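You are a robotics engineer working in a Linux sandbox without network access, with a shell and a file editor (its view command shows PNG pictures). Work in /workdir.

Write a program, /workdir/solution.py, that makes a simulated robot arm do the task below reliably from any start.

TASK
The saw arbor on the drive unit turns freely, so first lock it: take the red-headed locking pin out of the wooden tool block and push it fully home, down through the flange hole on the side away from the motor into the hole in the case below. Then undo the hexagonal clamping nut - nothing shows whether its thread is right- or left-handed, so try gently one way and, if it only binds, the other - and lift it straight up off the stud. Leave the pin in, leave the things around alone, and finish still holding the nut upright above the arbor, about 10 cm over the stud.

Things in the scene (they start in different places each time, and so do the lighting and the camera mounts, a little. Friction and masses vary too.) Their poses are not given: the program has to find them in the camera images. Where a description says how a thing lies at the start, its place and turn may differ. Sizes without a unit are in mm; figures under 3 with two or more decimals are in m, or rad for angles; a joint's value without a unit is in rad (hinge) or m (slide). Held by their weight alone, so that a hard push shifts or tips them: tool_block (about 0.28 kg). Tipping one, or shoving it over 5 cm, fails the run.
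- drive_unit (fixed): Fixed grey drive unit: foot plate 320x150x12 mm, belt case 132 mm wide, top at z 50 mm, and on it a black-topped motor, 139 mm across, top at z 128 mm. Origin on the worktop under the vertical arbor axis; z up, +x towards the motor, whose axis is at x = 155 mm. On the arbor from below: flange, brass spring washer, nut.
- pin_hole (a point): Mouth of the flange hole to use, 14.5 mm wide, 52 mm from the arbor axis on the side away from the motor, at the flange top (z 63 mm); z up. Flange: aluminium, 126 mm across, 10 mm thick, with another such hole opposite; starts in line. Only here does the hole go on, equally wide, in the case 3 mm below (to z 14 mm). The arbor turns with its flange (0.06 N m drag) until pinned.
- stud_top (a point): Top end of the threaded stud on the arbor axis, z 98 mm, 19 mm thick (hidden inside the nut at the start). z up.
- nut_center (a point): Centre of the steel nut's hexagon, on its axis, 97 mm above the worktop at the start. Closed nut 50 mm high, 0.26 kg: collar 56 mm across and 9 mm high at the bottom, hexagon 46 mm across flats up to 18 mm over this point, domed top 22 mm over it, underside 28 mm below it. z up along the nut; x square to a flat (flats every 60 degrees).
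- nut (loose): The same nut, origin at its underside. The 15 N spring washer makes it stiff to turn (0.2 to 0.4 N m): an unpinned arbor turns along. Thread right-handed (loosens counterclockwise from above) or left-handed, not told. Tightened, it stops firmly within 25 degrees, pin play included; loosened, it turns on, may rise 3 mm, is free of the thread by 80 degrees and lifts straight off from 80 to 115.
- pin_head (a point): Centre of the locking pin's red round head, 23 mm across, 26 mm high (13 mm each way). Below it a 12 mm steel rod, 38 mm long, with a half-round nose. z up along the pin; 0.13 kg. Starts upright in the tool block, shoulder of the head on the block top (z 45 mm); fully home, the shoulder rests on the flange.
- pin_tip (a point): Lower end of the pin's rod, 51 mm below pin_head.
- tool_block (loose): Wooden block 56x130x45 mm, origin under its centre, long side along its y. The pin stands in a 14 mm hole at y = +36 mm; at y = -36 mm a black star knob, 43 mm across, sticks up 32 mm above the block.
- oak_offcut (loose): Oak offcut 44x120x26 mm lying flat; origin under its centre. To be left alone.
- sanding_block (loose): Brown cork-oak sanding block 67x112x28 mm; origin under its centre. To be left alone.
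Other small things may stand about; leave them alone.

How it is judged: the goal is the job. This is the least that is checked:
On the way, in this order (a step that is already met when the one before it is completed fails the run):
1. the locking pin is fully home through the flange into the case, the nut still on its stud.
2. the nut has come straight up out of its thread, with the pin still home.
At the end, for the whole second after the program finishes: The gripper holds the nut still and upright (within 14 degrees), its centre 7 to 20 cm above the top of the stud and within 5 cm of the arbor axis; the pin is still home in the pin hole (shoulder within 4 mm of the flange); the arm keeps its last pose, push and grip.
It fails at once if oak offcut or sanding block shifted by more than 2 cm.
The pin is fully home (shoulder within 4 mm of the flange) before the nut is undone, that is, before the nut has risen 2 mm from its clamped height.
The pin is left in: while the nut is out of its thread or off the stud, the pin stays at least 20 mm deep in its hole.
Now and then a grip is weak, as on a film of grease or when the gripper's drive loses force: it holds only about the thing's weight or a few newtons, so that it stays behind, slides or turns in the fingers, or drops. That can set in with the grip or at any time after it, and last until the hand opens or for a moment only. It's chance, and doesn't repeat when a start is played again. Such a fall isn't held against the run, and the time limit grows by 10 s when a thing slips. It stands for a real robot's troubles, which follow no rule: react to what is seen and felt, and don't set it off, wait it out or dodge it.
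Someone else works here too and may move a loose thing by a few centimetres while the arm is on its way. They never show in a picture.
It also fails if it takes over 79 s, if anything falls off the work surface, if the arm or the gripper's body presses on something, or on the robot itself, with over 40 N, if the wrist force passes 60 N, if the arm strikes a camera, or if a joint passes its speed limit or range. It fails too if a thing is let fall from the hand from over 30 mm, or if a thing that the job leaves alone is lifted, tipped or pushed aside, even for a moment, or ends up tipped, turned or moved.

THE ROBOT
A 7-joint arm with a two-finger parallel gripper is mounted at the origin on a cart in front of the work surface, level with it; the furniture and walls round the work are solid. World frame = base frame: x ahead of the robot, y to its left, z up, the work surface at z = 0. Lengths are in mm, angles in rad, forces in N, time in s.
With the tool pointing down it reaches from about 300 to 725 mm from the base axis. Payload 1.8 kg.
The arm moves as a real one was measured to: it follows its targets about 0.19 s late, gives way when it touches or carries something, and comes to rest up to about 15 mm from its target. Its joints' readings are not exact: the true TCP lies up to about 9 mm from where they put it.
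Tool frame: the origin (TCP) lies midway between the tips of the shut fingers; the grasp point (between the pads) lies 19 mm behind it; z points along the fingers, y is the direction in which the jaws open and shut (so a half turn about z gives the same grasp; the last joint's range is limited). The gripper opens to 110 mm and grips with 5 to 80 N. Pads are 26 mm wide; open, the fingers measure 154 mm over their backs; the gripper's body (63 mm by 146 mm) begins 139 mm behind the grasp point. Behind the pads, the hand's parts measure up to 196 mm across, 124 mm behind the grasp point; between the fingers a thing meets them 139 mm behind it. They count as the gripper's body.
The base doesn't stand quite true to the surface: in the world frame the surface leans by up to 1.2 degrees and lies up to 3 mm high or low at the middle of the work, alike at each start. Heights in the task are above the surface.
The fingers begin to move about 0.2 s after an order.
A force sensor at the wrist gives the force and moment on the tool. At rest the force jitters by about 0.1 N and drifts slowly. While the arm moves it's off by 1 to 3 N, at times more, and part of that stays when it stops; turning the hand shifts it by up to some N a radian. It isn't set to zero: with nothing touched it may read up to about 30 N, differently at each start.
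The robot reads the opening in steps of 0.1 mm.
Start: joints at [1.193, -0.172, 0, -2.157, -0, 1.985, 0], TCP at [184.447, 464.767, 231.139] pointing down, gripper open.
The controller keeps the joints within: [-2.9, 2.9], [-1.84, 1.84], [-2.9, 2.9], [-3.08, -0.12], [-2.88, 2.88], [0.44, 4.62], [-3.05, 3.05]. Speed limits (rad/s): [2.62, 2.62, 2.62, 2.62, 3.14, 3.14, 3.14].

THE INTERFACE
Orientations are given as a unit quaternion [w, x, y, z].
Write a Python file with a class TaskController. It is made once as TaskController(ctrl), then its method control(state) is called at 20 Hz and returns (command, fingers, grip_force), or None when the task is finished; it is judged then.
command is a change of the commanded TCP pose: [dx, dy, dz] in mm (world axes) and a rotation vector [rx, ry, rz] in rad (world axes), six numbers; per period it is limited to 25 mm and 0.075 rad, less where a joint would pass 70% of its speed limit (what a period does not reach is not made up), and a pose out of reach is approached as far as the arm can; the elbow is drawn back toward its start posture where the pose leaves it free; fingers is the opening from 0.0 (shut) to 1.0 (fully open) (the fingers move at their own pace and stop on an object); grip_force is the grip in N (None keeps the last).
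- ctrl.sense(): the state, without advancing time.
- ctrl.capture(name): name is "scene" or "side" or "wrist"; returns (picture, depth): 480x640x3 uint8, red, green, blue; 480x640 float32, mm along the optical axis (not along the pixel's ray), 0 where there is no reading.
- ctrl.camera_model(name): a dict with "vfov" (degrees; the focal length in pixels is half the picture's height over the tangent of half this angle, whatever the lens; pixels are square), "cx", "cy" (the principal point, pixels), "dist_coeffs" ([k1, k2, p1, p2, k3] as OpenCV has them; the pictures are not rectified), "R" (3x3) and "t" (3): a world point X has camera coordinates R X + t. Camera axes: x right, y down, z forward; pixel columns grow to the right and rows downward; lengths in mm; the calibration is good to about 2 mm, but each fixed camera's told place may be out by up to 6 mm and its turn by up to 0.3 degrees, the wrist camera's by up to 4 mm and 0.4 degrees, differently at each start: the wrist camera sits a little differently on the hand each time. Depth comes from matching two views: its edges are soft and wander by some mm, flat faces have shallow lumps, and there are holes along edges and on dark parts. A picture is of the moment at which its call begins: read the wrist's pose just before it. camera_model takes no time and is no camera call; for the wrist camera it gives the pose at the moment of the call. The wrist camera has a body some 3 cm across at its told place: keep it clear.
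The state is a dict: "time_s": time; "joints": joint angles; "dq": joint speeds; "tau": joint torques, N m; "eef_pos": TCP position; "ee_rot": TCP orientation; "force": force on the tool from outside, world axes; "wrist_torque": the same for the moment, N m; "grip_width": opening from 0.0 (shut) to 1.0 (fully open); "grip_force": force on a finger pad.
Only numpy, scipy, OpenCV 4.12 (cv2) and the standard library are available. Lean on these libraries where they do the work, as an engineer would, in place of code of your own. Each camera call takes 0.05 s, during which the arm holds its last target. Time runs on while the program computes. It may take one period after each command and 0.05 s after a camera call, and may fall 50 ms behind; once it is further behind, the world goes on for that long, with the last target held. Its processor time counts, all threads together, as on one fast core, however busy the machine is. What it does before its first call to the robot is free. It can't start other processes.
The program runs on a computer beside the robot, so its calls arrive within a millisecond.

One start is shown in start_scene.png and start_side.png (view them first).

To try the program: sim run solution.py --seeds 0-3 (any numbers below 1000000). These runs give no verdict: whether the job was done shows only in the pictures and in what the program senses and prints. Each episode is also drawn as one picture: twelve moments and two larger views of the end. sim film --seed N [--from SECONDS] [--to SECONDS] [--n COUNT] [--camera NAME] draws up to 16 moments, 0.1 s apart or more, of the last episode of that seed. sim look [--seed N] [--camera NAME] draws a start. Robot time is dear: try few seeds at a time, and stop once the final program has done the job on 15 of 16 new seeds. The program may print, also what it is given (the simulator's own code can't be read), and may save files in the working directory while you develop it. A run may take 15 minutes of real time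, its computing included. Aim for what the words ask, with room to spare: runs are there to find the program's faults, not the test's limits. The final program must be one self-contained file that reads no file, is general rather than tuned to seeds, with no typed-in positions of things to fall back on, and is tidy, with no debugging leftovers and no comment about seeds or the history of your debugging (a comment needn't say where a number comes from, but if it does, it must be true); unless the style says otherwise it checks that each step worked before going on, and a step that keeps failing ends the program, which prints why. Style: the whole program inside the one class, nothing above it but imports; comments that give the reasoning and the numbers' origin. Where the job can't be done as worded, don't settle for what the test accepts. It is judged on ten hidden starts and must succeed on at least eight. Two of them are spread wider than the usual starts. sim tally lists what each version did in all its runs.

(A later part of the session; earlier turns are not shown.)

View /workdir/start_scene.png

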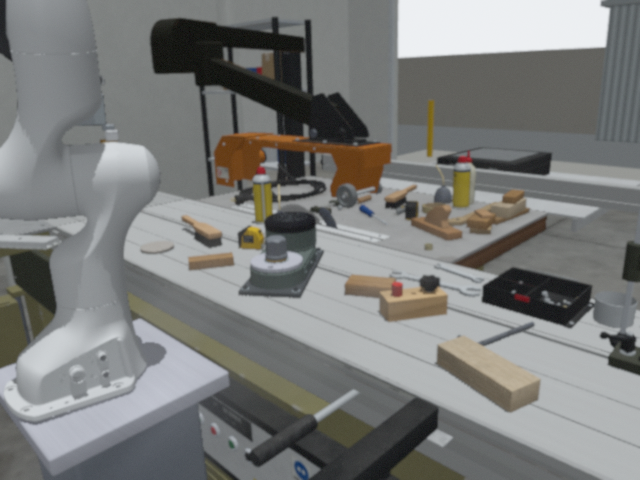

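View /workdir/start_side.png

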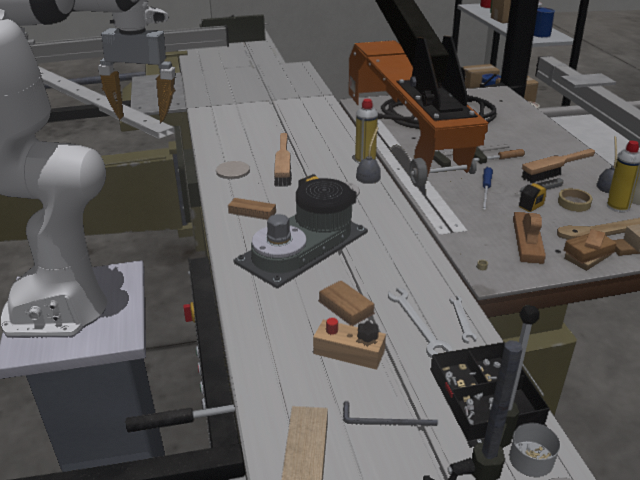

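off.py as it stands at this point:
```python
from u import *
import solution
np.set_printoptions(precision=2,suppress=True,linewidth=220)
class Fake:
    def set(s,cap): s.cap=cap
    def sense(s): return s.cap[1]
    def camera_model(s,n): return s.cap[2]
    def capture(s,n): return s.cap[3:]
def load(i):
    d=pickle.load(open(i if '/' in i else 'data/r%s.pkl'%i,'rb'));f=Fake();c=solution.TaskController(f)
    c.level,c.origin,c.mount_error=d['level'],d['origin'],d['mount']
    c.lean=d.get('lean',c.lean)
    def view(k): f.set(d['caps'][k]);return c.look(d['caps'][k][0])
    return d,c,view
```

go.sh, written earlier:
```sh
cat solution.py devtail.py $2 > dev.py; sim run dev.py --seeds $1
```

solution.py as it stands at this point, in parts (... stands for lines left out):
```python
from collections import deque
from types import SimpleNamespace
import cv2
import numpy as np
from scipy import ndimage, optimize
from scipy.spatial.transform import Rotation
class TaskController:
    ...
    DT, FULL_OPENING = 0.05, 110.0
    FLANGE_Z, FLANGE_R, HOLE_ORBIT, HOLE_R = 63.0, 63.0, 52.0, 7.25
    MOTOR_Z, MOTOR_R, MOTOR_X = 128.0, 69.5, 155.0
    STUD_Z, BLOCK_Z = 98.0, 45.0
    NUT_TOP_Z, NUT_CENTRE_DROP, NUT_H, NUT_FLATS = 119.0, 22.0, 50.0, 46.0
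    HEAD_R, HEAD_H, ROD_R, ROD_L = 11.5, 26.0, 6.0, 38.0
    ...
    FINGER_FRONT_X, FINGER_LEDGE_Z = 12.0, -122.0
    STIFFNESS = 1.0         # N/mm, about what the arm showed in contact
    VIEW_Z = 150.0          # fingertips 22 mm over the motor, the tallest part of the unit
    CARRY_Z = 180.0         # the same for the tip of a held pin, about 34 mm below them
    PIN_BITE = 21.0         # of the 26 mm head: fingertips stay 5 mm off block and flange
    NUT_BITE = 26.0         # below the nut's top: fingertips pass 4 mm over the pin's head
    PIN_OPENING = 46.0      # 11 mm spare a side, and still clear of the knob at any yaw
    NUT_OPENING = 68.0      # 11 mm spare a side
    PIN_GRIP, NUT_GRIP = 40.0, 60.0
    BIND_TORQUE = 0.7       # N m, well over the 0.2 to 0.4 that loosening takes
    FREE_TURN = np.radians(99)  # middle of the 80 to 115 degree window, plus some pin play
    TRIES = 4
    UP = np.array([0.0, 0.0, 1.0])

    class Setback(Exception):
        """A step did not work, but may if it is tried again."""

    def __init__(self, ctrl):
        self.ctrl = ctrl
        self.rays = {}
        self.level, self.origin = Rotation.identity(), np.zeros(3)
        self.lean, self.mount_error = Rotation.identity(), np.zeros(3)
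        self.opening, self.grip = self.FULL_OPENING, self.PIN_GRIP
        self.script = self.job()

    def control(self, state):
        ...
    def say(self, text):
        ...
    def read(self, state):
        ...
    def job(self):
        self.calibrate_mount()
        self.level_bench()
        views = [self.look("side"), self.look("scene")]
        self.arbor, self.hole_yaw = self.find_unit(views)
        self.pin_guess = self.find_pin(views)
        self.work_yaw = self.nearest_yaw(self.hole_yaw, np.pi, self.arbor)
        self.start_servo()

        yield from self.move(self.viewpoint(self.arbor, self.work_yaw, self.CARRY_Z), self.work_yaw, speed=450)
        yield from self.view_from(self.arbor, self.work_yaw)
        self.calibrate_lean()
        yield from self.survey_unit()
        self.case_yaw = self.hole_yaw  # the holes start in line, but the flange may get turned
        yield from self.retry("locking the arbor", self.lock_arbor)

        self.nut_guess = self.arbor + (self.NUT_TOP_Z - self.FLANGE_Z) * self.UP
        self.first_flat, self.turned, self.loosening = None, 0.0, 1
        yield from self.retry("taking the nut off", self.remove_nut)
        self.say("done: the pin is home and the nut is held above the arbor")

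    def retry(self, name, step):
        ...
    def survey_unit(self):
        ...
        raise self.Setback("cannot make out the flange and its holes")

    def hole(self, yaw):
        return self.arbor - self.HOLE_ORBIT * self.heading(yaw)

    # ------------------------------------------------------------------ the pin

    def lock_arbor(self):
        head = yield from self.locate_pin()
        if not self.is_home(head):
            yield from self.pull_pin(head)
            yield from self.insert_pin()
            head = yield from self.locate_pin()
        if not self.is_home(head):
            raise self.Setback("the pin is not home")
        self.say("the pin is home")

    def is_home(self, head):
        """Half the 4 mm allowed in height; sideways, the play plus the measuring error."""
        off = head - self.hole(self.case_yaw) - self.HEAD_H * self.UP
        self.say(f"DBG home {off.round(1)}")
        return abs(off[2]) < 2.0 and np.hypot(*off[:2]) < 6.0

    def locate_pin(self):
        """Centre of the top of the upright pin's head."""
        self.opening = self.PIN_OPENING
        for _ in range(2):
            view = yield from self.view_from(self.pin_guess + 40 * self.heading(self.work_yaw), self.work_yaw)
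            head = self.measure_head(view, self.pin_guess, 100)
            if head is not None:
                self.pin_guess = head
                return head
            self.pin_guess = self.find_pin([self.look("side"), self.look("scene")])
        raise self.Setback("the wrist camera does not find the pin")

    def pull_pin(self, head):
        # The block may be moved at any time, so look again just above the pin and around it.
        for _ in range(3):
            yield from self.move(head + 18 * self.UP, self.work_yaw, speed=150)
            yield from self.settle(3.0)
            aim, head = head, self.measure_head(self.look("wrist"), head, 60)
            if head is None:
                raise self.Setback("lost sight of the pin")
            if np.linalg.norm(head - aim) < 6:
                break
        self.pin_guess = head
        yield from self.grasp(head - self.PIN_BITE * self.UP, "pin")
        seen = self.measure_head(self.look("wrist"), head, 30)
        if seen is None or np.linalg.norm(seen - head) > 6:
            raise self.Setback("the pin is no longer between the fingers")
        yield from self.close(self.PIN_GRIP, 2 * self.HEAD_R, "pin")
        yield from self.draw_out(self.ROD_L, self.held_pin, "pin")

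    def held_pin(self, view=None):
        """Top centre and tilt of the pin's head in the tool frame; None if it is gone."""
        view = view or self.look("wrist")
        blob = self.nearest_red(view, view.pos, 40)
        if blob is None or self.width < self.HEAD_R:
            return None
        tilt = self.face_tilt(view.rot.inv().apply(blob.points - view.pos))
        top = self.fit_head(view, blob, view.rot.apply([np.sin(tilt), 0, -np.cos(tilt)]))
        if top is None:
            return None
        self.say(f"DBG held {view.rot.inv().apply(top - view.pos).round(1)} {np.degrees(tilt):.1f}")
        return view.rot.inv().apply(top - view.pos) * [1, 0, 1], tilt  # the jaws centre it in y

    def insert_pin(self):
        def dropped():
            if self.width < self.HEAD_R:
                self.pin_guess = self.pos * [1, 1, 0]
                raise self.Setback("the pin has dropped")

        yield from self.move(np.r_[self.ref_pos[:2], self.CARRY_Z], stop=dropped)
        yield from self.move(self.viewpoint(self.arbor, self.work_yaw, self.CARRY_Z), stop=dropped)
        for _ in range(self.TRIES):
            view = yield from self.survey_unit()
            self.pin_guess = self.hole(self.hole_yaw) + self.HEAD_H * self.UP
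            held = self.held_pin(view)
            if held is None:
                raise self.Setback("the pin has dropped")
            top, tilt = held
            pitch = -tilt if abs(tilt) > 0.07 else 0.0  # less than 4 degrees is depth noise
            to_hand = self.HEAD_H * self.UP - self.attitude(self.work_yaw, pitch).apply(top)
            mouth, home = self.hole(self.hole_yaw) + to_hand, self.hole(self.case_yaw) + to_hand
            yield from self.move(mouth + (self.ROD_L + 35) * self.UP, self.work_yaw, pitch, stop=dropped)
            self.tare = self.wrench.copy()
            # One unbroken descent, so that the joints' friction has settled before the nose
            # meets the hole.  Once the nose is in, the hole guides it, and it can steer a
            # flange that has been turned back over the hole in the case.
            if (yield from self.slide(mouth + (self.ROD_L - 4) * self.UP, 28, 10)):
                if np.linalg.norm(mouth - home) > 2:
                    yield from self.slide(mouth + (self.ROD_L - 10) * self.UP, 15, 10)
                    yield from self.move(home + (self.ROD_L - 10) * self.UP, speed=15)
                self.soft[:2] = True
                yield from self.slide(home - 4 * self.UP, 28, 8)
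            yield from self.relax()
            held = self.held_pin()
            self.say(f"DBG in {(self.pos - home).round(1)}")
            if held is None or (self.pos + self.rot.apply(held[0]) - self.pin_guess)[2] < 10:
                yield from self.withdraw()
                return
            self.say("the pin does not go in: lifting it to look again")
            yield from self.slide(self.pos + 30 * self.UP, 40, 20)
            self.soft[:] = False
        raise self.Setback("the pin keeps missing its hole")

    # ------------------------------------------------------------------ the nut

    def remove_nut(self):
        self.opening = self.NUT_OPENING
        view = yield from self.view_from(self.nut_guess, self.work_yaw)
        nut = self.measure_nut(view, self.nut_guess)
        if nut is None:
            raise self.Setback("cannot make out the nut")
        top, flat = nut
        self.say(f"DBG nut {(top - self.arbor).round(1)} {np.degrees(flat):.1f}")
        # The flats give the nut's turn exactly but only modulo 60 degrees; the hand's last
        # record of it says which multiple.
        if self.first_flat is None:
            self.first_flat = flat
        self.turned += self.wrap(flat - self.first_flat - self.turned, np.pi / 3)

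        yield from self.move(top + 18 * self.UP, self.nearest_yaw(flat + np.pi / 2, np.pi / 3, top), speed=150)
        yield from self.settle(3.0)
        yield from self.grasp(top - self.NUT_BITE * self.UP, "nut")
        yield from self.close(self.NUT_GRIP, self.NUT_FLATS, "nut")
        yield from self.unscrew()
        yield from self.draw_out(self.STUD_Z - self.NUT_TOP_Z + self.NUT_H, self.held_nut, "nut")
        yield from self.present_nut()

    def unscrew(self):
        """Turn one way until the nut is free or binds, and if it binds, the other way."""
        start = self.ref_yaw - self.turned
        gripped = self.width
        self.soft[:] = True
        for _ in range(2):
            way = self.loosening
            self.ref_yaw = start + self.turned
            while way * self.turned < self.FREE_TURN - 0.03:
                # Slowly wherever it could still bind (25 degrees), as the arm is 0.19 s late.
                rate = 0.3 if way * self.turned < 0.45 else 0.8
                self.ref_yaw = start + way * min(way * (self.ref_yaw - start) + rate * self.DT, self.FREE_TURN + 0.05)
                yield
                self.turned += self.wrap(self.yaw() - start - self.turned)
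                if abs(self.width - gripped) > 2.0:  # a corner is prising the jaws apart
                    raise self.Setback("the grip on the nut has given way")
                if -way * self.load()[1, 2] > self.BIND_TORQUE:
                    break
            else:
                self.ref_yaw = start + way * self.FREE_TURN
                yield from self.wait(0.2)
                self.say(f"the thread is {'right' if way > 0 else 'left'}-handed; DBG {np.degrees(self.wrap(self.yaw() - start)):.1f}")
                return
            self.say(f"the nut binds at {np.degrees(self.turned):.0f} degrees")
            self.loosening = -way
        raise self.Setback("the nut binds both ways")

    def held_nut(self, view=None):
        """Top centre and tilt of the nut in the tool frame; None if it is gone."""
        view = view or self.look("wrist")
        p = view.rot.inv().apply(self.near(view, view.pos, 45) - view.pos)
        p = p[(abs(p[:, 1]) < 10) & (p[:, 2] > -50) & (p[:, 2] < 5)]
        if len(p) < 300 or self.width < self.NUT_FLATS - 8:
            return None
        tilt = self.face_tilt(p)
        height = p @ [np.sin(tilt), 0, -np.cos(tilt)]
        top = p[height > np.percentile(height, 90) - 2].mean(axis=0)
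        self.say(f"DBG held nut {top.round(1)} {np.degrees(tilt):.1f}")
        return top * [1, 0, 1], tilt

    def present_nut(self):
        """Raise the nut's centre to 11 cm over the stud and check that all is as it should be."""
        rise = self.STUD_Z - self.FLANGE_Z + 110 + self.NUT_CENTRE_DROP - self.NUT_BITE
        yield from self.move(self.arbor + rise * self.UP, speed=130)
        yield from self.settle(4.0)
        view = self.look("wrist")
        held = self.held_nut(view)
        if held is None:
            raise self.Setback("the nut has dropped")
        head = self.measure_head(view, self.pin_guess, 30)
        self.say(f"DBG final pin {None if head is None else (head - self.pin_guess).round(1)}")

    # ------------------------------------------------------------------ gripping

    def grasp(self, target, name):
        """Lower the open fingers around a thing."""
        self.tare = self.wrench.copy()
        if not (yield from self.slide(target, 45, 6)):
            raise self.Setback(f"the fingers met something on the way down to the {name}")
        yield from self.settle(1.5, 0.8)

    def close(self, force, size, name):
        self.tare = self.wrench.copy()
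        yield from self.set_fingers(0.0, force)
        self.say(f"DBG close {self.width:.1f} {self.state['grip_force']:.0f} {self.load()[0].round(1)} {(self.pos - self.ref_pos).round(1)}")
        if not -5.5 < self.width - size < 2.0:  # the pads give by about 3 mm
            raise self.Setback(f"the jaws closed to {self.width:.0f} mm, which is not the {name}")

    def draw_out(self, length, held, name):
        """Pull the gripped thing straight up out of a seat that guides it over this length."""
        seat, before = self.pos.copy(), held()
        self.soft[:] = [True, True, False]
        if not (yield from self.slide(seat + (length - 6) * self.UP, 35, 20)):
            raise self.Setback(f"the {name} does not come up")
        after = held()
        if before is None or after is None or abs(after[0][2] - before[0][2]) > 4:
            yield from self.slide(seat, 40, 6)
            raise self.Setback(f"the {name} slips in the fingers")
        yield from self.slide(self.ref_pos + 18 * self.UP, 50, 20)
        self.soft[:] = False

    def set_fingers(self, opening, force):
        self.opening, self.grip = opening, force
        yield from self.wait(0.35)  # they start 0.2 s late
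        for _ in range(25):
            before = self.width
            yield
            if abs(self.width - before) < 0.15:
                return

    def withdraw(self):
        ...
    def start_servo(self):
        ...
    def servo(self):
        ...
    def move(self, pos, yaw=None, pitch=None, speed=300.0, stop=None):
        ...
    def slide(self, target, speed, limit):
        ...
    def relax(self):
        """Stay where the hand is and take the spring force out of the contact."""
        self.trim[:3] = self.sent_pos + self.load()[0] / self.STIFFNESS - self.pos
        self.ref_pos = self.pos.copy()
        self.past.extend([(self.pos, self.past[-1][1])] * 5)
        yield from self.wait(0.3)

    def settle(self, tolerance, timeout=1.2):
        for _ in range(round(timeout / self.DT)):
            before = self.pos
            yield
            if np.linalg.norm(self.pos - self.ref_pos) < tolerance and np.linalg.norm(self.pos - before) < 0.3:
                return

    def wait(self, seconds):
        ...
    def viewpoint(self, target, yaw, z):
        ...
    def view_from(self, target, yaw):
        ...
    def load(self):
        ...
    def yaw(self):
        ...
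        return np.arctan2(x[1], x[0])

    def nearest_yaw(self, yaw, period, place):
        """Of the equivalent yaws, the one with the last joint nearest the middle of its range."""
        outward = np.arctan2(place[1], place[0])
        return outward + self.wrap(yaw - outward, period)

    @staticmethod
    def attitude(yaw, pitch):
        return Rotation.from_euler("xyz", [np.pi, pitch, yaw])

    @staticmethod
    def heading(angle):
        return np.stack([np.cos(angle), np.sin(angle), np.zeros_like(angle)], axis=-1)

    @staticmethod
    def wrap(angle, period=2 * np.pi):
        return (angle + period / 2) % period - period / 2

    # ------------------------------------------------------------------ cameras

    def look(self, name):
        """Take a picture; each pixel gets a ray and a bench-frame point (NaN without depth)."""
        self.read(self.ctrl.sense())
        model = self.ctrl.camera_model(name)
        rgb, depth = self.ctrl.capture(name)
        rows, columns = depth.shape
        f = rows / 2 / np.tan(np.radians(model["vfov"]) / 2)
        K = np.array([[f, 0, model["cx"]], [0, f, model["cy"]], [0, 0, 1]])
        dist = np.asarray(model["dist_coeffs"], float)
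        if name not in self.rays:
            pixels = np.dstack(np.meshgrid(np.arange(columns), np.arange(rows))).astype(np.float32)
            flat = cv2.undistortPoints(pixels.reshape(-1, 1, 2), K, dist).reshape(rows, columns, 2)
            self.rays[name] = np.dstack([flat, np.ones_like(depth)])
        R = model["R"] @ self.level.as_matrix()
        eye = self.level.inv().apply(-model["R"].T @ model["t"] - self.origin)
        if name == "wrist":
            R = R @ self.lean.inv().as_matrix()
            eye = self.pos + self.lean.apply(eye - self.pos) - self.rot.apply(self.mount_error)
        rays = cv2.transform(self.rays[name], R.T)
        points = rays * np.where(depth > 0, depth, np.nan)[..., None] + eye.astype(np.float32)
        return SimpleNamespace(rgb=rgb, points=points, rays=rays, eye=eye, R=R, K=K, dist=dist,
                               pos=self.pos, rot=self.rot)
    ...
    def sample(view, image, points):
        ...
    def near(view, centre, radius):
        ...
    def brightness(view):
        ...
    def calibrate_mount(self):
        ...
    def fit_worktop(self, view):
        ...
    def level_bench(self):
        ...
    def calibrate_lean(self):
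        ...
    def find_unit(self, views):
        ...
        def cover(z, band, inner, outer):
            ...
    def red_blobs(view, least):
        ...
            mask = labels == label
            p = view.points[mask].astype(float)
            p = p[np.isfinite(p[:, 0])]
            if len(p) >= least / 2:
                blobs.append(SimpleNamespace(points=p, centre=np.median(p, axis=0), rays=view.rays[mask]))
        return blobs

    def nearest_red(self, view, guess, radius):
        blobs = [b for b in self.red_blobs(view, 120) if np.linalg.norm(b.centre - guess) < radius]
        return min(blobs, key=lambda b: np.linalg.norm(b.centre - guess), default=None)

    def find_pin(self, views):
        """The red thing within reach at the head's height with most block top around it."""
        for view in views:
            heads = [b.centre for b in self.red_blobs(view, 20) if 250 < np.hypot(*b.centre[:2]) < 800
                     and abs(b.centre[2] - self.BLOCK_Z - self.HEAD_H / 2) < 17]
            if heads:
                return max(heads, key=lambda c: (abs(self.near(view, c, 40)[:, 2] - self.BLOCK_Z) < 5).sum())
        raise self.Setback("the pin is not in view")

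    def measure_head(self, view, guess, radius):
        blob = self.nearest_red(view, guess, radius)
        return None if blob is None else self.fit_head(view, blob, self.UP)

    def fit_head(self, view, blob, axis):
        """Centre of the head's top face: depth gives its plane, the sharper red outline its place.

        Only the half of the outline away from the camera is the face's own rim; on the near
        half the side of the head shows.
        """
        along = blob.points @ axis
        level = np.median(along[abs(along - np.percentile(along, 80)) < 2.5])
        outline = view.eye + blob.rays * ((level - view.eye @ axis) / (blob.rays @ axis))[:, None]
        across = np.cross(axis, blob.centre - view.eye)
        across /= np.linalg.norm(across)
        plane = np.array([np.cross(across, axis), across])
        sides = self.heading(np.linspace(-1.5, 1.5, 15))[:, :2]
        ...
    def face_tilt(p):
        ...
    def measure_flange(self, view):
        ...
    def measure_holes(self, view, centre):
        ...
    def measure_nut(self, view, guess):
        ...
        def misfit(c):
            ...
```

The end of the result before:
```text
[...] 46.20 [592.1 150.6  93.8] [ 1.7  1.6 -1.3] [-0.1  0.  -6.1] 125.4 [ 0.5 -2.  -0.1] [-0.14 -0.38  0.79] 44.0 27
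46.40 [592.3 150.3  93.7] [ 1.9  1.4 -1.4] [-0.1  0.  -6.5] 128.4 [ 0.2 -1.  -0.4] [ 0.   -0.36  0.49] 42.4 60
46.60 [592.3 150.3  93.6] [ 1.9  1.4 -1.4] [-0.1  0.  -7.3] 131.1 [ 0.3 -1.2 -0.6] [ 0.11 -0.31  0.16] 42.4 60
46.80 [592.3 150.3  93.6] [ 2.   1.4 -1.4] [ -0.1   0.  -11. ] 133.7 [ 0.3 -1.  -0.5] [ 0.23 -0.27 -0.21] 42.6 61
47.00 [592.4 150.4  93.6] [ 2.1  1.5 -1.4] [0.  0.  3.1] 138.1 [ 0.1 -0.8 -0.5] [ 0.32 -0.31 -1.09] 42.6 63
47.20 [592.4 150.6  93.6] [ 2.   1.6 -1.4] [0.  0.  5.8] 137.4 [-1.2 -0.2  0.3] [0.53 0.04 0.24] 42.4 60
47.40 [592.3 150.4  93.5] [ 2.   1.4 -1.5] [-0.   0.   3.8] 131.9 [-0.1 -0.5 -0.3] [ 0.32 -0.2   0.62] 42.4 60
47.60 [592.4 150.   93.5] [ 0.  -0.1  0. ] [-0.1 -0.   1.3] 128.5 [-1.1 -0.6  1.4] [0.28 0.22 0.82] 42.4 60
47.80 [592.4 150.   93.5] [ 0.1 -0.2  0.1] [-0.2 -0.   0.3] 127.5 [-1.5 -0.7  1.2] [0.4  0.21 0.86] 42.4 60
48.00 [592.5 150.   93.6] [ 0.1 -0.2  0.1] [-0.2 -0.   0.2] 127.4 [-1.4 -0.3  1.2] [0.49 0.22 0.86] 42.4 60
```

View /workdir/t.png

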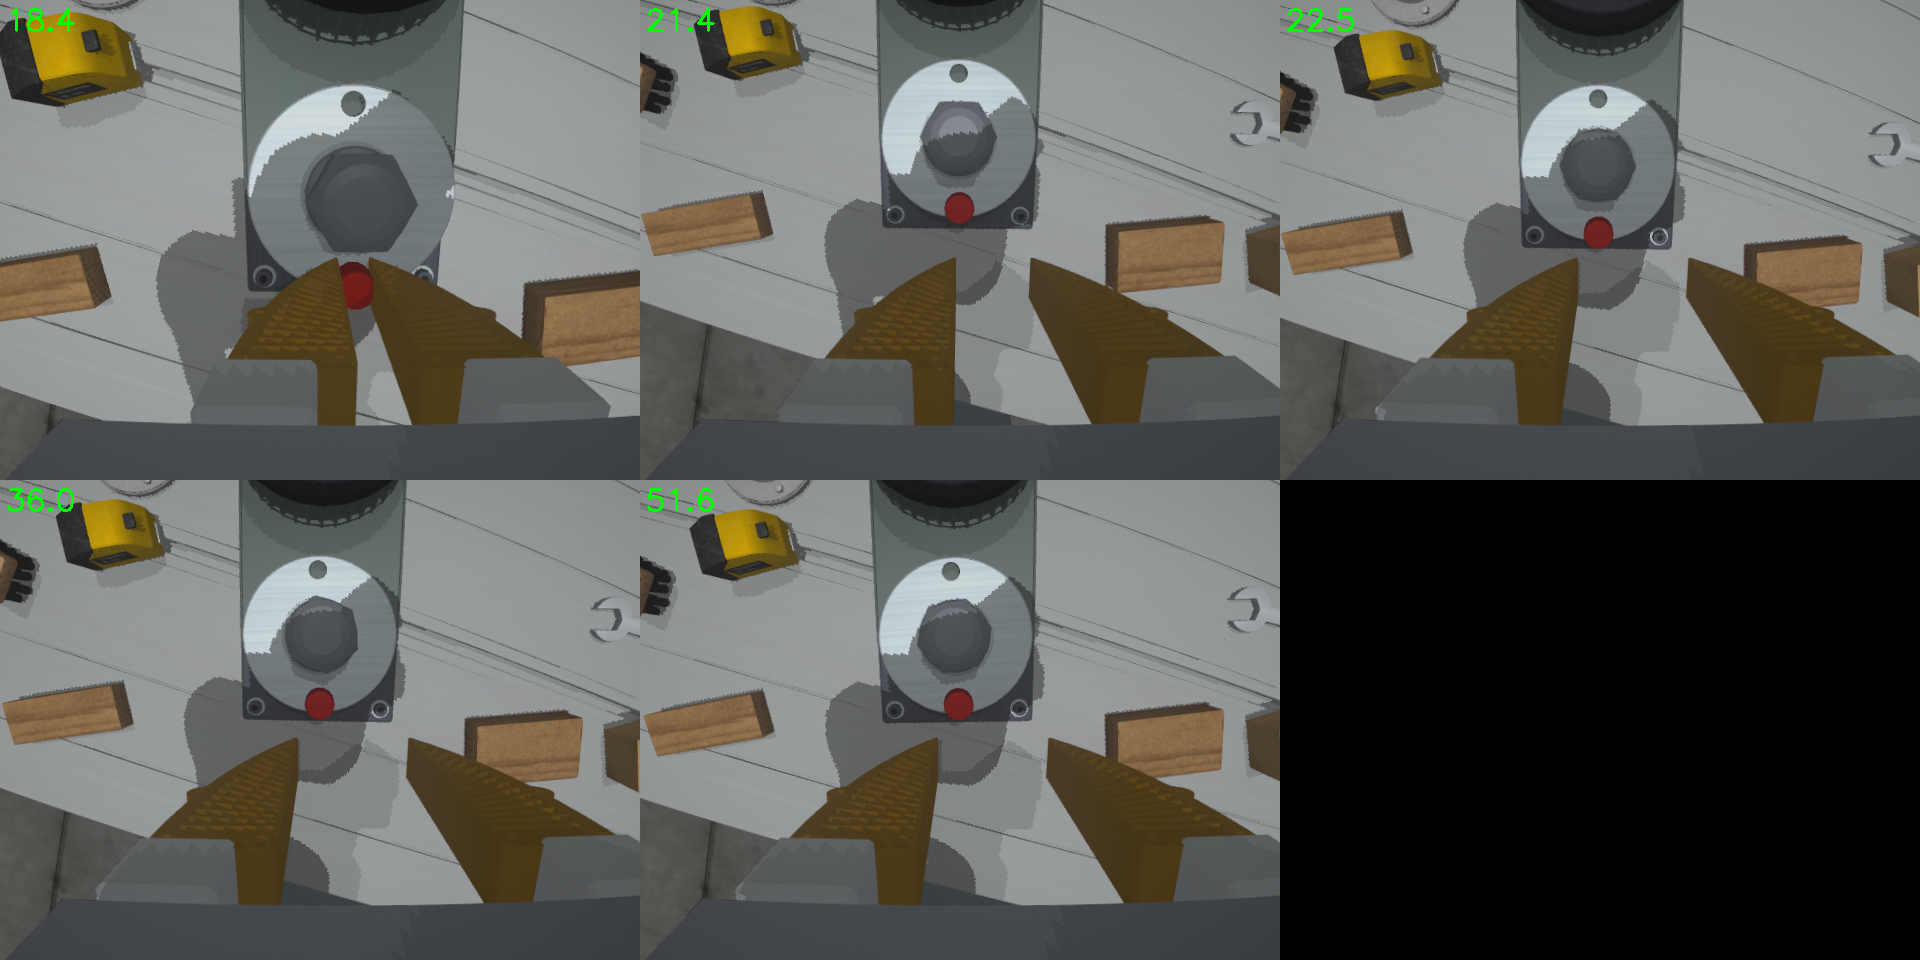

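```bash
cd /workdir; cat > a8.py <<'E'
from off import *
im=np.full((700,1200,3),255,np.uint8)
for y in np.arange(-1,1.1,.5):cv2.line(im,(0,int(350-300*y)),(1200,int(350-300*y)),(200,200,200))
for x in range(-100,101,25):cv2.line(im,(600+5*x,0),(600+5*x,700),(200,200,200))
for n,f in enumerate(glob.glob('data/r*')):
    L=pickle.load(open(f,'rb'))['log'];k=[i for i,r in enumerate(L) if 41<r['width']<45 and r['gf']>10 and r['t']>22 and r['t']<39]
    k=[i for j,i in enumerate(k) if i-k[0]==j]
    if len(k)<20:continue
    a=np.degrees([L[i]['yaw']-L[k[0]]['yaw'] for i in k]);t=np.array([L[i]['w'][1,2]-L[k[0]-3]['w'][1,2] for i in k])
    cv2.polylines(im,[np.c_[600+5*a,350-300*t].astype(np.int32)],False,tuple(int(x) for x in np.random.RandomState(n).randint(0,220,3)))
    ev=[(round(r['t'],1),round(r['width'],1),round(r['gf'])) for p,r in zip(L,L[1:]) if p['gf']>20 and (abs(r['gf']-p['gf'])>8 or abs(r['width']-p['width'])>.4) and r['gf']>1]
    print(f,ev)
cv2.imwrite('t.png',im)
E
python3 a8.py | sed 's/np.float64//g'
```

View /workdir/t.png

```text
data/r39622.pkl []
data/r49768.pkl []
data/r37444.pkl []
data/r50773.pkl []
data/r52839.pkl [(40.4, 43.7, 31), (46.2, 42.4, 60), (55.9, 42.7, 59), (57.0, 43.2, 43), (57.0, 43.7, 32), (68.8, 42.7, 59), (69.5, 43.1, 46), (74.7, 42.7, 60)]
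data/r34669.pkl []
data/r49497.pkl []
data/r40993.pkl []
data/r30246.pkl []
data/r60099.pkl [(27.8, 43.4, 36), (27.8, 44.1, 24), (31.2, 42.6, 60)]
data/r47414.pkl []
data/r41230.pkl []
data/r33107.pkl []
data/r54999.pkl [(10.1, 18.8, 22), (10.2, 20.1, 11)]
```

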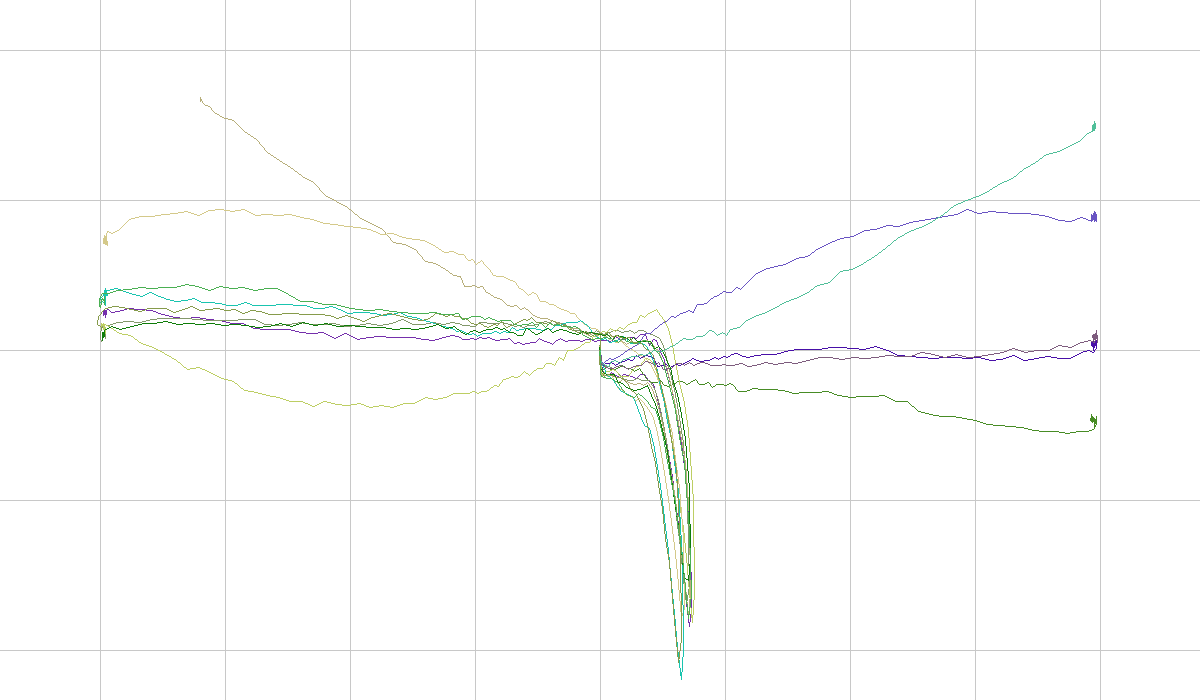

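```bash
cd /workdir; cat > ed1.py <<'E'
s=open('solution.py').read()
def between(a,b,new):
    global s
    i=s.index(a);j=s.index(b,i);s=s[:i]+new+s[j:]
def rep(a,b):
    global s
    assert s.count(a)==1,(a,s.count(a));s=s.replace(a,b)

rep('''    TRIES = 4
''','''    HALF_TURN = np.pi / 4   # hand pitch that shares the righting of a fallen pin evenly
    WRIST_OFFSET = 235.0    # how far that pitch puts the wrist to the side of the TCP, roughly
    TRIES = 4
''')
rep('''        self.pin_guess = self.find_pin(views)
''','''        self.pin_guess = self.find_pin(views)
        self.other_reds = [c for c in self.red_spots(views) if np.linalg.norm(c - self.pin_guess) > 40]
''')
between('    def lock_arbor','    def is_home','''    def lock_arbor(self):
        head, lying = yield from self.locate_pin()
        if lying is not None:
            yield from self.pick_up_fallen_pin(head, lying)
        elif self.is_home(head):
            return
        else:
            yield from self.pull_pin(head)
        yield from self.insert_pin()
        head, lying = yield from self.locate_pin()
        if lying is not None or not self.is_home(head):
            raise self.Setback("the pin is not home")

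''')
rep('''        yield from self.retry("locking the arbor", self.lock_arbor)
''','''        yield from self.retry("locking the arbor", self.lock_arbor)
        self.say("the pin is home")
''')
between('    def locate_pin','    def pull_pin','''    def locate_pin(self):
        """Look at the pin from above.

        Returns the centre of the head's top and None if it stands, or the head's centre and
        the heading from tip to head if it lies.
        """
        self.opening = self.PIN_OPENING
        for _ in range(self.TRIES + 2):
            # The camera goes 30 mm past the pin, which keeps the TCP near it for what follows.
            view = yield from self.view_from(self.pin_guess + 30 * self.heading(self.work_yaw), self.work_yaw)
            blob = self.nearest_red(view, self.pin_guess, 400)
            if blob is None:
                self.pin_guess = self.find_pin([self.look("side"), self.look("scene")], self.pin_guess)
                continue
            aimed, self.pin_guess = self.pin_guess, blob.centre
            if np.linalg.norm((blob.centre - aimed)[:2]) > 60:
                continue
            head = self.fit_head(view, blob, self.UP)
            if head is not None and self.is_flat_topped(blob, head):
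                self.pin_guess = head
                return head, None
            yield from self.wait(0.3)
            again = self.nearest_red(self.look("wrist"), blob.centre, 3)  # None while it still rolls
            pose = None if again is None else self.fit_lying_pin(view, blob)
            if pose is not None:
                return pose
        raise self.Setback("cannot make out the pin")

''')
rep('''        yield from self.grasp(head - self.PIN_BITE * self.UP, "pin")
        seen''','''        yield from self.lower_around(head - self.PIN_BITE * self.UP, "pin")
        seen''')
rep('''    def held_pin(self''','''    def pick_up_fallen_pin(self, centre, yaw):
        """Grip the lying pin with the hand pitched 45 degrees over its head.

        Pitching 45 degrees the other way then holds it upright.  If the arm cannot lean that
        way where the pin lies, it is first laid down where the arm can.
        """
        views = [self.look("wrist"), self.look("side"), self.look("scene")]
        if not self.room_to_lean(views, centre, centre[None], np.array([yaw]))[0]:
            yield from self.lay_pin_better(views, centre, yaw)
            centre, yaw = yield from self.locate_pin()
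            if yaw is None:
                raise self.Setback("the pin is not where it was laid")
        yaw = self.nearest_yaw(yaw, 2 * np.pi, centre)
        yield from self.move(np.r_[centre[:2], self.VIEW_Z], yaw)
        yield from self.move(centre + 35 * self.UP, yaw, self.HALF_TURN, speed=200)
        yield from self.settle(3.0)
        # The joint readings' error changes with the pitch, so look again from this pose.
        blob = self.nearest_red(self.look("wrist"), centre, 25)
        if blob is None:
            raise self.Setback("the fallen pin has moved")
        top = self.fit_head(self.look("wrist"), blob, self.heading(yaw))
        self.say(f"DBG lean {(top - self.HEAD_H / 2 * self.heading(yaw) - centre).round(1) if top is not None else None}")
        if top is not None:
            centre = top - self.HEAD_H / 2 * self.heading(yaw)
        # With the TCP at the head's centre the pads' low corners clear the worktop by 2 mm.
        yield from self.lower_around(centre - 2 * self.heading(yaw), "fallen pin")
        yield from self.close(self.PIN_GRIP, 2 * self.HEAD_R, "pin")
        yield from self.move(np.r_[self.ref_pos[:2], self.VIEW_Z], speed=200)
        yield from self.move(np.r_[self.ref_pos[:2], self.CARRY_Z], pitch=0.0)

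    def lay_pin_better(self, views, centre, yaw):
        """Move the lying pin, gripped from straight above, to the nearest place with room to lean."""
        x, y, turn = np.mgrid[-240:241:30, -240:241:30, -2.2:2.3:4.4].reshape(3, -1)
        places = np.c_[centre[0] + x, centre[1] + y, np.full(len(x), self.HEAD_R)]
        yaws = np.arctan2(places[:, 1], places[:, 0]) + turn * 0.85
        room = self.room_to_lean(views, centre, places, yaws, margin=15)
        if not room.any():
            raise self.Setback("there is no free place to turn the fallen pin in")
        best = np.where(room, np.hypot(x, y) + 40 * abs(self.wrap(yaws - yaw)), np.inf).argmin()
        place, turn = places[best], self.wrap(yaws[best] - yaw)
        # Of the two equivalent grips, take the one that centres the turn in the last joint's range.
        grip_yaw = self.nearest_yaw(yaw + turn / 2, np.pi, centre) - turn / 2
        self.say(f"DBG lay {centre.round()} {np.degrees(yaw):.0f} -> {place.round()} {np.degrees(yaws[best]):.0f}")
        self.opening = 2 * self.HEAD_R + 14
        yield from self.move(np.r_[centre[:2], self.VIEW_Z], grip_yaw)
        yield from self.move(centre + 30 * self.UP, speed=200)
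        yield from self.settle(3.0)
        bite = (self.HEAD_R - 4) * self.UP
        yield from self.lower_around(centre - bite, "fallen pin")
        yield from self.close(self.PIN_GRIP, 2 * self.HEAD_R, "pin")
        yield from self.move(np.r_[centre[:2], self.VIEW_Z], stop=self.watch_pin)
        yield from self.move(np.r_[place[:2], self.VIEW_Z], grip_yaw + turn, stop=self.watch_pin)
        yield from self.move(place + 20 * self.UP, speed=200, stop=self.watch_pin)
        yield from self.settle(5.0)
        self.tare = self.wrench.copy()
        self.pin_guess = place
        yield from self.slide(place - bite - 15 * self.UP, 25, 4)
        yield from self.withdraw()

    def room_to_lean(self, views, pin, places, yaws, margin=0):
        """For each place and yaw: is it on bare worktop, and can the hand lean that way there?"""
        p = np.vstack([v.points[::2, ::2].reshape(-1, 3) for v in views])
        p = p[(abs(p[:, 2] - 95) < 110) & (np.hypot(p[:, 0], p[:, 1]) < 1000)]
        hand = (np.linalg.norm(p[:, :2] - self.pos[:2], axis=1) < 110) & (p[:, 2] > self.pos[2] - 15)
        p = p[~hand & ((np.linalg.norm(p - pin, axis=1) > 55) | (p[:, 2] > pin[2] + self.HEAD_R + 4))]
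        p = np.unique(np.round(p / [10, 10, 4]), axis=0) * [10, 10, 4]
        worktop, clutter = p[p[:, 2] <= 8], p[p[:, 2] > 8]
        ahead = self.heading(yaws)
        wrist = np.linalg.norm((places + self.WRIST_OFFSET * ahead)[:, :2], axis=1)
        reach = np.linalg.norm(places[:, :2], axis=1)
        swing = abs(self.wrap(yaws - np.arctan2(places[:, 1], places[:, 0])))
        room = ((abs(wrist - 490) < 130 - margin) & (abs(reach - 520) < 140 - margin)
                & (swing < 2.2) & (places[:, 2] < 2 * self.HEAD_R))
        for i in np.flatnonzero(room):
            along = (clutter - places[i]) @ ahead[i]
            aside = abs((clutter - places[i]) @ np.cross(self.UP, ahead[i]))
            # The hand widens to 196 mm, and its underside (the camera lowest) rises about 1 in 2.
            under = (along > -60 - margin) & (along < 300) & (aside < np.clip(0.6 * along, 0, 70) + 40 + margin)
            blocked = (under & (clutter[:, 2] > 0.45 * along - 5)).sum() > 2
            supported = (np.linalg.norm((worktop - places[i])[:, :2], axis=1) < 4 * margin).sum() >= 5 * margin
            room[i] = supported and not blocked
        return room

    def watch_pin(self):
        if self.width < self.HEAD_R:
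            self.pin_guess = self.pos * [1, 1, 0]
            raise self.Setback("the pin has dropped")

    def held_pin(self''')
between('        def dropped():','        yield from self.move(np.r_[self.ref_pos[:2], self.CARRY_Z], stop','')
s=s.replace('stop=dropped','stop=self.watch_pin')
rep('''self.work_yaw, self.CARRY_Z), stop=self.watch_pin)''','''self.work_yaw, self.CARRY_Z), self.work_yaw,
                             stop=self.watch_pin)''')
rep('''            to_hand = self.HEAD_H * self.UP - self.attitude(self.work_yaw, pitch).apply(top)
''','''            yaw = self.work_yaw if pitch > -0.4 else self.leaning_yaw()
            to_hand = self.HEAD_H * self.UP - self.attitude(yaw, pitch).apply(top)
''')
rep('''(self.ROD_L + 35) * self.UP, self.work_yaw, pitch, stop=self.watch_pin)''','''(self.ROD_L + 35) * self.UP, yaw, pitch, stop=self.watch_pin)''')
rep('''    # ------------------------------------------------------------------ the nut
''','''    def leaning_yaw(self):
        """A yaw for leaning back from the nut that keeps the wrist well away from the base."""
        yaws = self.nearest_yaw(self.hole_yaw, 2 * np.pi, self.arbor) + np.linspace(-1, 1, 9)
        wrist = self.hole(self.hole_yaw) - self.WRIST_OFFSET * self.heading(yaws)
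        return yaws[abs(np.linalg.norm(wrist[:, :2], axis=1) - 420).argmin()]

    # ------------------------------------------------------------------ the nut
''')
rep('self.grasp(top','self.lower_around(top');rep('def grasp(','def lower_around(')
between('    def unscrew','    def held_nut','''    def unscrew(self):
        """Turn one way until the nut is free or binds, and if it binds, the other way."""
        start = self.ref_yaw - self.turned
        self.soft[:] = True
        for _ in range(2):
            if (yield from self.turn_nut(start, self.loosening)):
                self.say(f"the thread is {'right' if self.loosening > 0 else 'left'}-handed; DBG {np.degrees(self.wrap(self.yaw() - start)):.1f}")
                return
            if self.loosening * self.turned > self.BIND_TURN + 0.25:
                raise self.Setback("the nut sticks part way round")
            self.say(f"the nut binds at {np.degrees(self.turned):.0f} degrees")
            self.loosening = -self.loosening
        raise self.Setback("the nut binds both ways")

    def turn_nut(self, start, way):
        """Turn toward the free window; start is the hand's yaw for the unturned nut.  False if it binds.

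        The torque reading drifts as the hand turns (up to 0.06 N m in 5 degrees was seen),
        while binding adds some 0.5 N m in as much, so the torque must be both high and steep.
        """
        gripped, goal, record = self.width, way * self.turned, []
        while way * self.turned < self.FREE_TURN - 0.03:
            rate = 0.3 if way * self.turned < self.BIND_TURN else 0.8  # gently while it may bind
            goal = min(goal + rate * self.DT, self.FREE_TURN + 0.05)
            self.ref_yaw = start + way * goal
            yield
            self.turned += self.wrap(self.yaw() - start - self.turned)
            if self.width > gripped + 3.0:  # the hexagon's corners are prising the jaws apart
                raise self.Setback("the nut turns in the fingers")
            torque = -way * self.load()[1, 2]
            record.append((way * self.turned, torque))
            lowest = min(t for angle, t in record if angle > way * self.turned - np.radians(5))
            if torque > self.BIND_TORQUE and torque - lowest > 0.3:
                self.ref_yaw = start + self.turned
                return False
            if len(record) * self.DT > 8:  # twice what the whole turn takes
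                raise self.Setback("the hand does not get round")
        self.ref_yaw = start + way * self.FREE_TURN
        yield from self.wait(0.2)
        return True

''')
rep('''    FREE_TURN =''','''    BIND_TURN = np.radians(25)  # tightening stops within this
    FREE_TURN =''')
between('    def draw_out','    def set_fingers','''    def grip_is_weak(self):
        return self.state["grip_force"] < 0.7 * self.grip

    def draw_out(self, length, held, name):
        """Pull the gripped thing straight up out of a seat that guides it over this length.

        The grip is checked before and again just before the thing leaves its seat, while it
        can still be put back.
        """
        if self.grip_is_weak():
            self.say(f"the grip on the {name} feels weak: gripping again")
            yield from self.set_fingers(self.width + 10, self.grip)
            yield from self.set_fingers(0.0, self.grip)
        self.hold_here()
        self.soft[:] = False
        seat, before = self.pos.copy(), held()
        self.tare = self.wrench.copy()
        if not (yield from self.slide(seat + (length - 4) * self.UP, 35, 20)):
            raise self.Setback(f"the {name} does not come up")
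        after = held()
        if before is None or after is None or abs(after[0][2] - before[0][2]) > 4 or self.grip_is_weak():
            yield from self.slide(seat, 40, 6)
            raise self.Setback(f"the {name} slips in the fingers")
        yield from self.slide(self.ref_pos + 18 * self.UP, 50, 20)

''')
between('    def slide','    def settle','''    def slide(self, target, speed, limit, ease=False):
        """Go up or down to the target at a steady speed, or slowing toward it if eased.

        Returns False, having backed off, if a force over the limit opposes the motion.
        """
        way = np.sign(target[2] - self.ref_pos[2])
        while (rest := np.linalg.norm(target - self.ref_pos)) > 1e-6:
            step = self.DT * (min(speed, 8 + 3 * rest) if ease else speed)
            self.ref_pos = self.ref_pos + np.clip(target - self.ref_pos, -step, step)
            yield
            if -way * self.load()[0, 2] > limit:
                yield from self.relax()
                return False
        return True

    def hold_here(self):
        """Make the present position the reference without changing the command."""
        self.trim[:3] = self.sent_pos - self.pos
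        self.ref_pos = self.pos.copy()
        self.past.extend([(self.pos, self.past[-1][1])] * 5)

    def relax(self):
        """Stay where the hand is and take the spring force out of the contact."""
        self.hold_here()
        self.trim[:3] += self.load()[0] / self.STIFFNESS
        yield from self.wait(0.3)

''')
rep('self.slide(target, 45, 6)','self.slide(target, 45, 6, ease=True)')
between('    def nearest_red','    def measure_head','''    def nearest_red(self, view, guess, radius):
        blobs = [b for b in self.red_blobs(view, 120)
                 if np.linalg.norm(b.centre - guess) < radius and self.may_be_pin(b.centre)]
        return min(blobs, key=lambda b: np.linalg.norm(b.centre - guess), default=None)

    def red_spots(self, views):
        return [blob.centre for view in views for blob in self.red_blobs(view, 20)]

    def may_be_pin(self, spot):
        """Within reach, not below the worktop, and not another red thing seen at the start."""
        return (250 < np.hypot(*spot[:2]) < 800 and spot[2] > -10
                and all(np.linalg.norm(spot - other) > 30 for other in self.other_reds))

    def find_pin(self, views, last_seen=None):
        """At first, the red spot at the head's height with most block top around it; later, the nearest."""
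        spots = [c for c in self.red_spots(views) if self.may_be_pin(c) and c[2] < self.VIEW_Z]
        if last_seen is None:
            spots = [c for c in spots if abs(c[2] - self.BLOCK_Z - self.HEAD_H / 2) < 17]
        if not spots:
            raise self.Setback("the pin is not in view")
        if last_seen is not None:
            return min(spots, key=lambda c: np.linalg.norm(c - last_seen))
        return max(spots, key=lambda c: (abs(self.near(views[0], c, 40)[:, 2] - self.BLOCK_Z) < 5).sum())

''')
rep('''        self.rays = {}
''','''        self.rays, self.other_reds = {}, []
''')
rep('''    @staticmethod
    def face_tilt''','''    @staticmethod
    def is_flat_topped(blob, head):
        """Whether the head is level out to 10 mm all round; on its side it falls away by 5 mm there."""
        off = blob.points - head
        radius = np.hypot(off[:, 0], off[:, 1])
        sector = np.floor(np.arctan2(off[:, 1], off[:, 0]) / (np.pi / 4))
        rings = [off[(sector == k) & (abs(radius - 8.5) < 1.5), 2] for k in range(-4, 4)]
        return all(len(z) > 0 and abs(np.median(z)) < 2.0 for z in rings)

    def fit_lying_pin(self, view, blob):
        """Centre of the head and heading from tip to head, from two cylinders fitted to the depth."""
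        z = np.percentile(blob.points[:, 2], 85) - self.HEAD_R
        centre = (view.eye + blob.rays * ((z - view.eye[2]) / blob.rays[:, 2:])).mean(axis=0)
        p = self.near(view, centre, 55)
        yaws = np.radians(np.arange(0, 360, 2.0))
        along = -(p - centre) @ self.heading(yaws).T
        radius = np.sqrt(np.maximum(((p - centre) ** 2).sum(axis=1)[:, None] - along ** 2, 0))
        beside = (along > self.HEAD_H / 2 + 4) & (along < self.HEAD_H / 2 + self.ROD_L - 6) & (p[:, 2:] > z - 3)
        # A rod has points on its own radius and none in the air just outside it.
        score = (beside & (abs(radius - self.ROD_R) < 2)).sum(axis=0) - (beside & (abs(radius - 11) < 2)).sum(axis=0)
        self.say(f"DBG lying {score.max()} {centre.round(1)} {np.degrees(yaws[score.argmax()]):.0f}")
        if score.max() < 80:
            return None
        return centre, yaws[ndimage.gaussian_filter1d(score.astype(float), 2, mode="wrap").argmax()]

    @staticmethod
    def face_tilt''')
open('solution.py','w').write(s)
E
python3 ed1.py
cat > inj_pin.py <<'E'

_B2=TaskController
class TaskController(_B2):
    def control(s,st):
        out=super().control(st)
        if out is None: return out
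        if not hasattr(s,'_n') and s.opening==0 and s.pos[2]>165: s._n=-(int(s._id)%12)
        if hasattr(s,'_n'):
            s._n+=1
            if 0<s._n<5: return out[0],27/110,out[2]
        return out
E
cat > inj_nut.py <<'E'

_B2=TaskController
class TaskController(_B2):
    def control(s,st):
        out=super().control(st)
        if out is None: return out
        if not hasattr(s,'_n') and s.opening==0 and s.width>40 and s.state['grip_force']>30 and s.pos[2]-s.arbor[2]>60+int(s._id)%70: s._n=0
        if hasattr(s,'_n'):
            s._n+=1
            if s._n==1: print('inject',s.pos-s.arbor)
            if 0<s._n<4: return out[0],47/110,out[2]
        return out
E
bash go.sh 20-22 inj_pin.py
```

```text
seed 20: ran (28.81 s, 0.91 s of it while the program computed)
  peaks (forces smoothed over 0.04 s; joint_speed as a share of its limit): {'wrist_N': 9.8, 'joint_speed': 0.22}
  printed:
    [  0.1 s] DBG unit 0.51 [ 0.2  0.  -3.3]
    [  3.8 s] DBG arbor [549.4  93.6  69.6] 26.5
    [  6.7 s] DBG home [-104.6 -287.1  -19. ]
    [ 11.1 s] DBG close 19.7 40 [-0.2 -0.2 -1.5] [ 0.2 -0.1 -1.5]
    [ 11.1 s] DBG held [  1.1  -0.5 -22.5] 0.0
    [ 13.2 s] locking the arbor: the pin slips in the fingers
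    [ 15.6 s] DBG home [ -97.9 -291.2  -19.1]
    [ 19.6 s] DBG close 17.8 40 [-0.1 -0.3 -0.9] [ 0.4  0.4 -1.6]
    [ 19.6 s] DBG held [  0.8  -0.7 -22.6] 1.0
    [ 20.6 s] DBG held [  0.9  -0.7 -22.6] 1.0
    [ 22.2 s] locking the arbor: the pin has dropped
    [ 24.3 s] DBG lying 369 [464.9 -82.3  16.6] 66
    [ 24.5 s] locking the arbor: there is no free place to turn the fallen pin in
    [ 26.8 s] DBG lying 345 [465.5 -82.7  17.2] 66
    [ 27.1 s] locking the arbor: there is no free place to turn the fallen pin in
    [ 27.1 s] giving up: locking the arbor failed 4 times
    log 56871
seed 21: ran (20.67 s, 1.62 s of it while the program computed)
  peaks (forces smoothed over 0.04 s; joint_speed as a share of its limit): {'wrist_N': 2.79, 'joint_speed': 0.23}
  printed:
    [  0.1 s] DBG unit 0.47 [ 1.4  0.3 -2.9]
    [  2.8 s] DBG arbor [533.7 139.9  70.9] 11.5
    [  5.3 s] DBG home [  92.3 -304.8  -18.2]
    [  9.8 s] DBG close 19.7 40 [-0.1  0.1 -0. ] [ 0.3 -0.   0.1]
    [  9.8 s] DBG held [  0.7  -0.3 -21. ] 1.0
    [ 10.8 s] DBG held [  0.7  -0.3 -21. ] 1.0
    [ 12.6 s] locking the arbor: the pin has dropped
    [ 14.7 s] DBG lying 381 [544.7 -32.4  18.9] 96
    [ 15.0 s] locking the arbor: there is no free place to turn the fallen pin in
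    [ 17.0 s] DBG lying 362 [544.9 -32.4  19.4] 98
    [ 17.4 s] locking the arbor: there is no free place to turn the fallen pin in
    [ 18.6 s] DBG lying 354 [544.7 -32.5  19.2] 98
    [ 19.0 s] locking the arbor: there is no free place to turn the fallen pin in
    [ 19.0 s] giving up: locking the arbor failed 4 times
    log 21882
seed 22: ran (17.95 s, 0.05 s of it while the program computed)
  peaks (forces smoothed over 0.04 s; joint_speed as a share of its limit): {'wrist_N': 3.25, 'joint_speed': 0.23}
  printed:
    [  0.1 s] DBG unit 0.50 [-0.9  0.6 -0.9]
    [  4.0 s] DBG arbor [561.2  -2.2  62.6] 31.0
    [  6.4 s] DBG home [ -60.5 -196.4  -17.7]
    [ 10.2 s] DBG close 19.7 40 [0.3 0.2 0.1] [ 0.5 -0.2 -1.3]
    [ 10.2 s] DBG held [  0.8  -0.3 -22. ] 0.0
    [ 11.3 s] DBG held [  0.8  -0.3 -22.1] 0.0
    [ 14.4 s] DBG arbor [561.2  -2.4  62.8] 31.2
    [ 14.4 s] locking the arbor: the pin has dropped
    [ 16.1 s] locking the arbor: the pin is not in view
    [ 16.4 s] locking the arbor: the pin is not in view
    [ 16.6 s] locking the arbor: the pin is not in view
    [ 16.6 s] giving up: locking the arbor failed 4 times
    log 25043
seed 20 drawn, picture: /workdir/pics/film_22_20.png
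seed 21 drawn, picture: /workdir/pics/film_22_21.png
seed 22 drawn, picture: /workdir/pics/film_22_22.png
3 run
```

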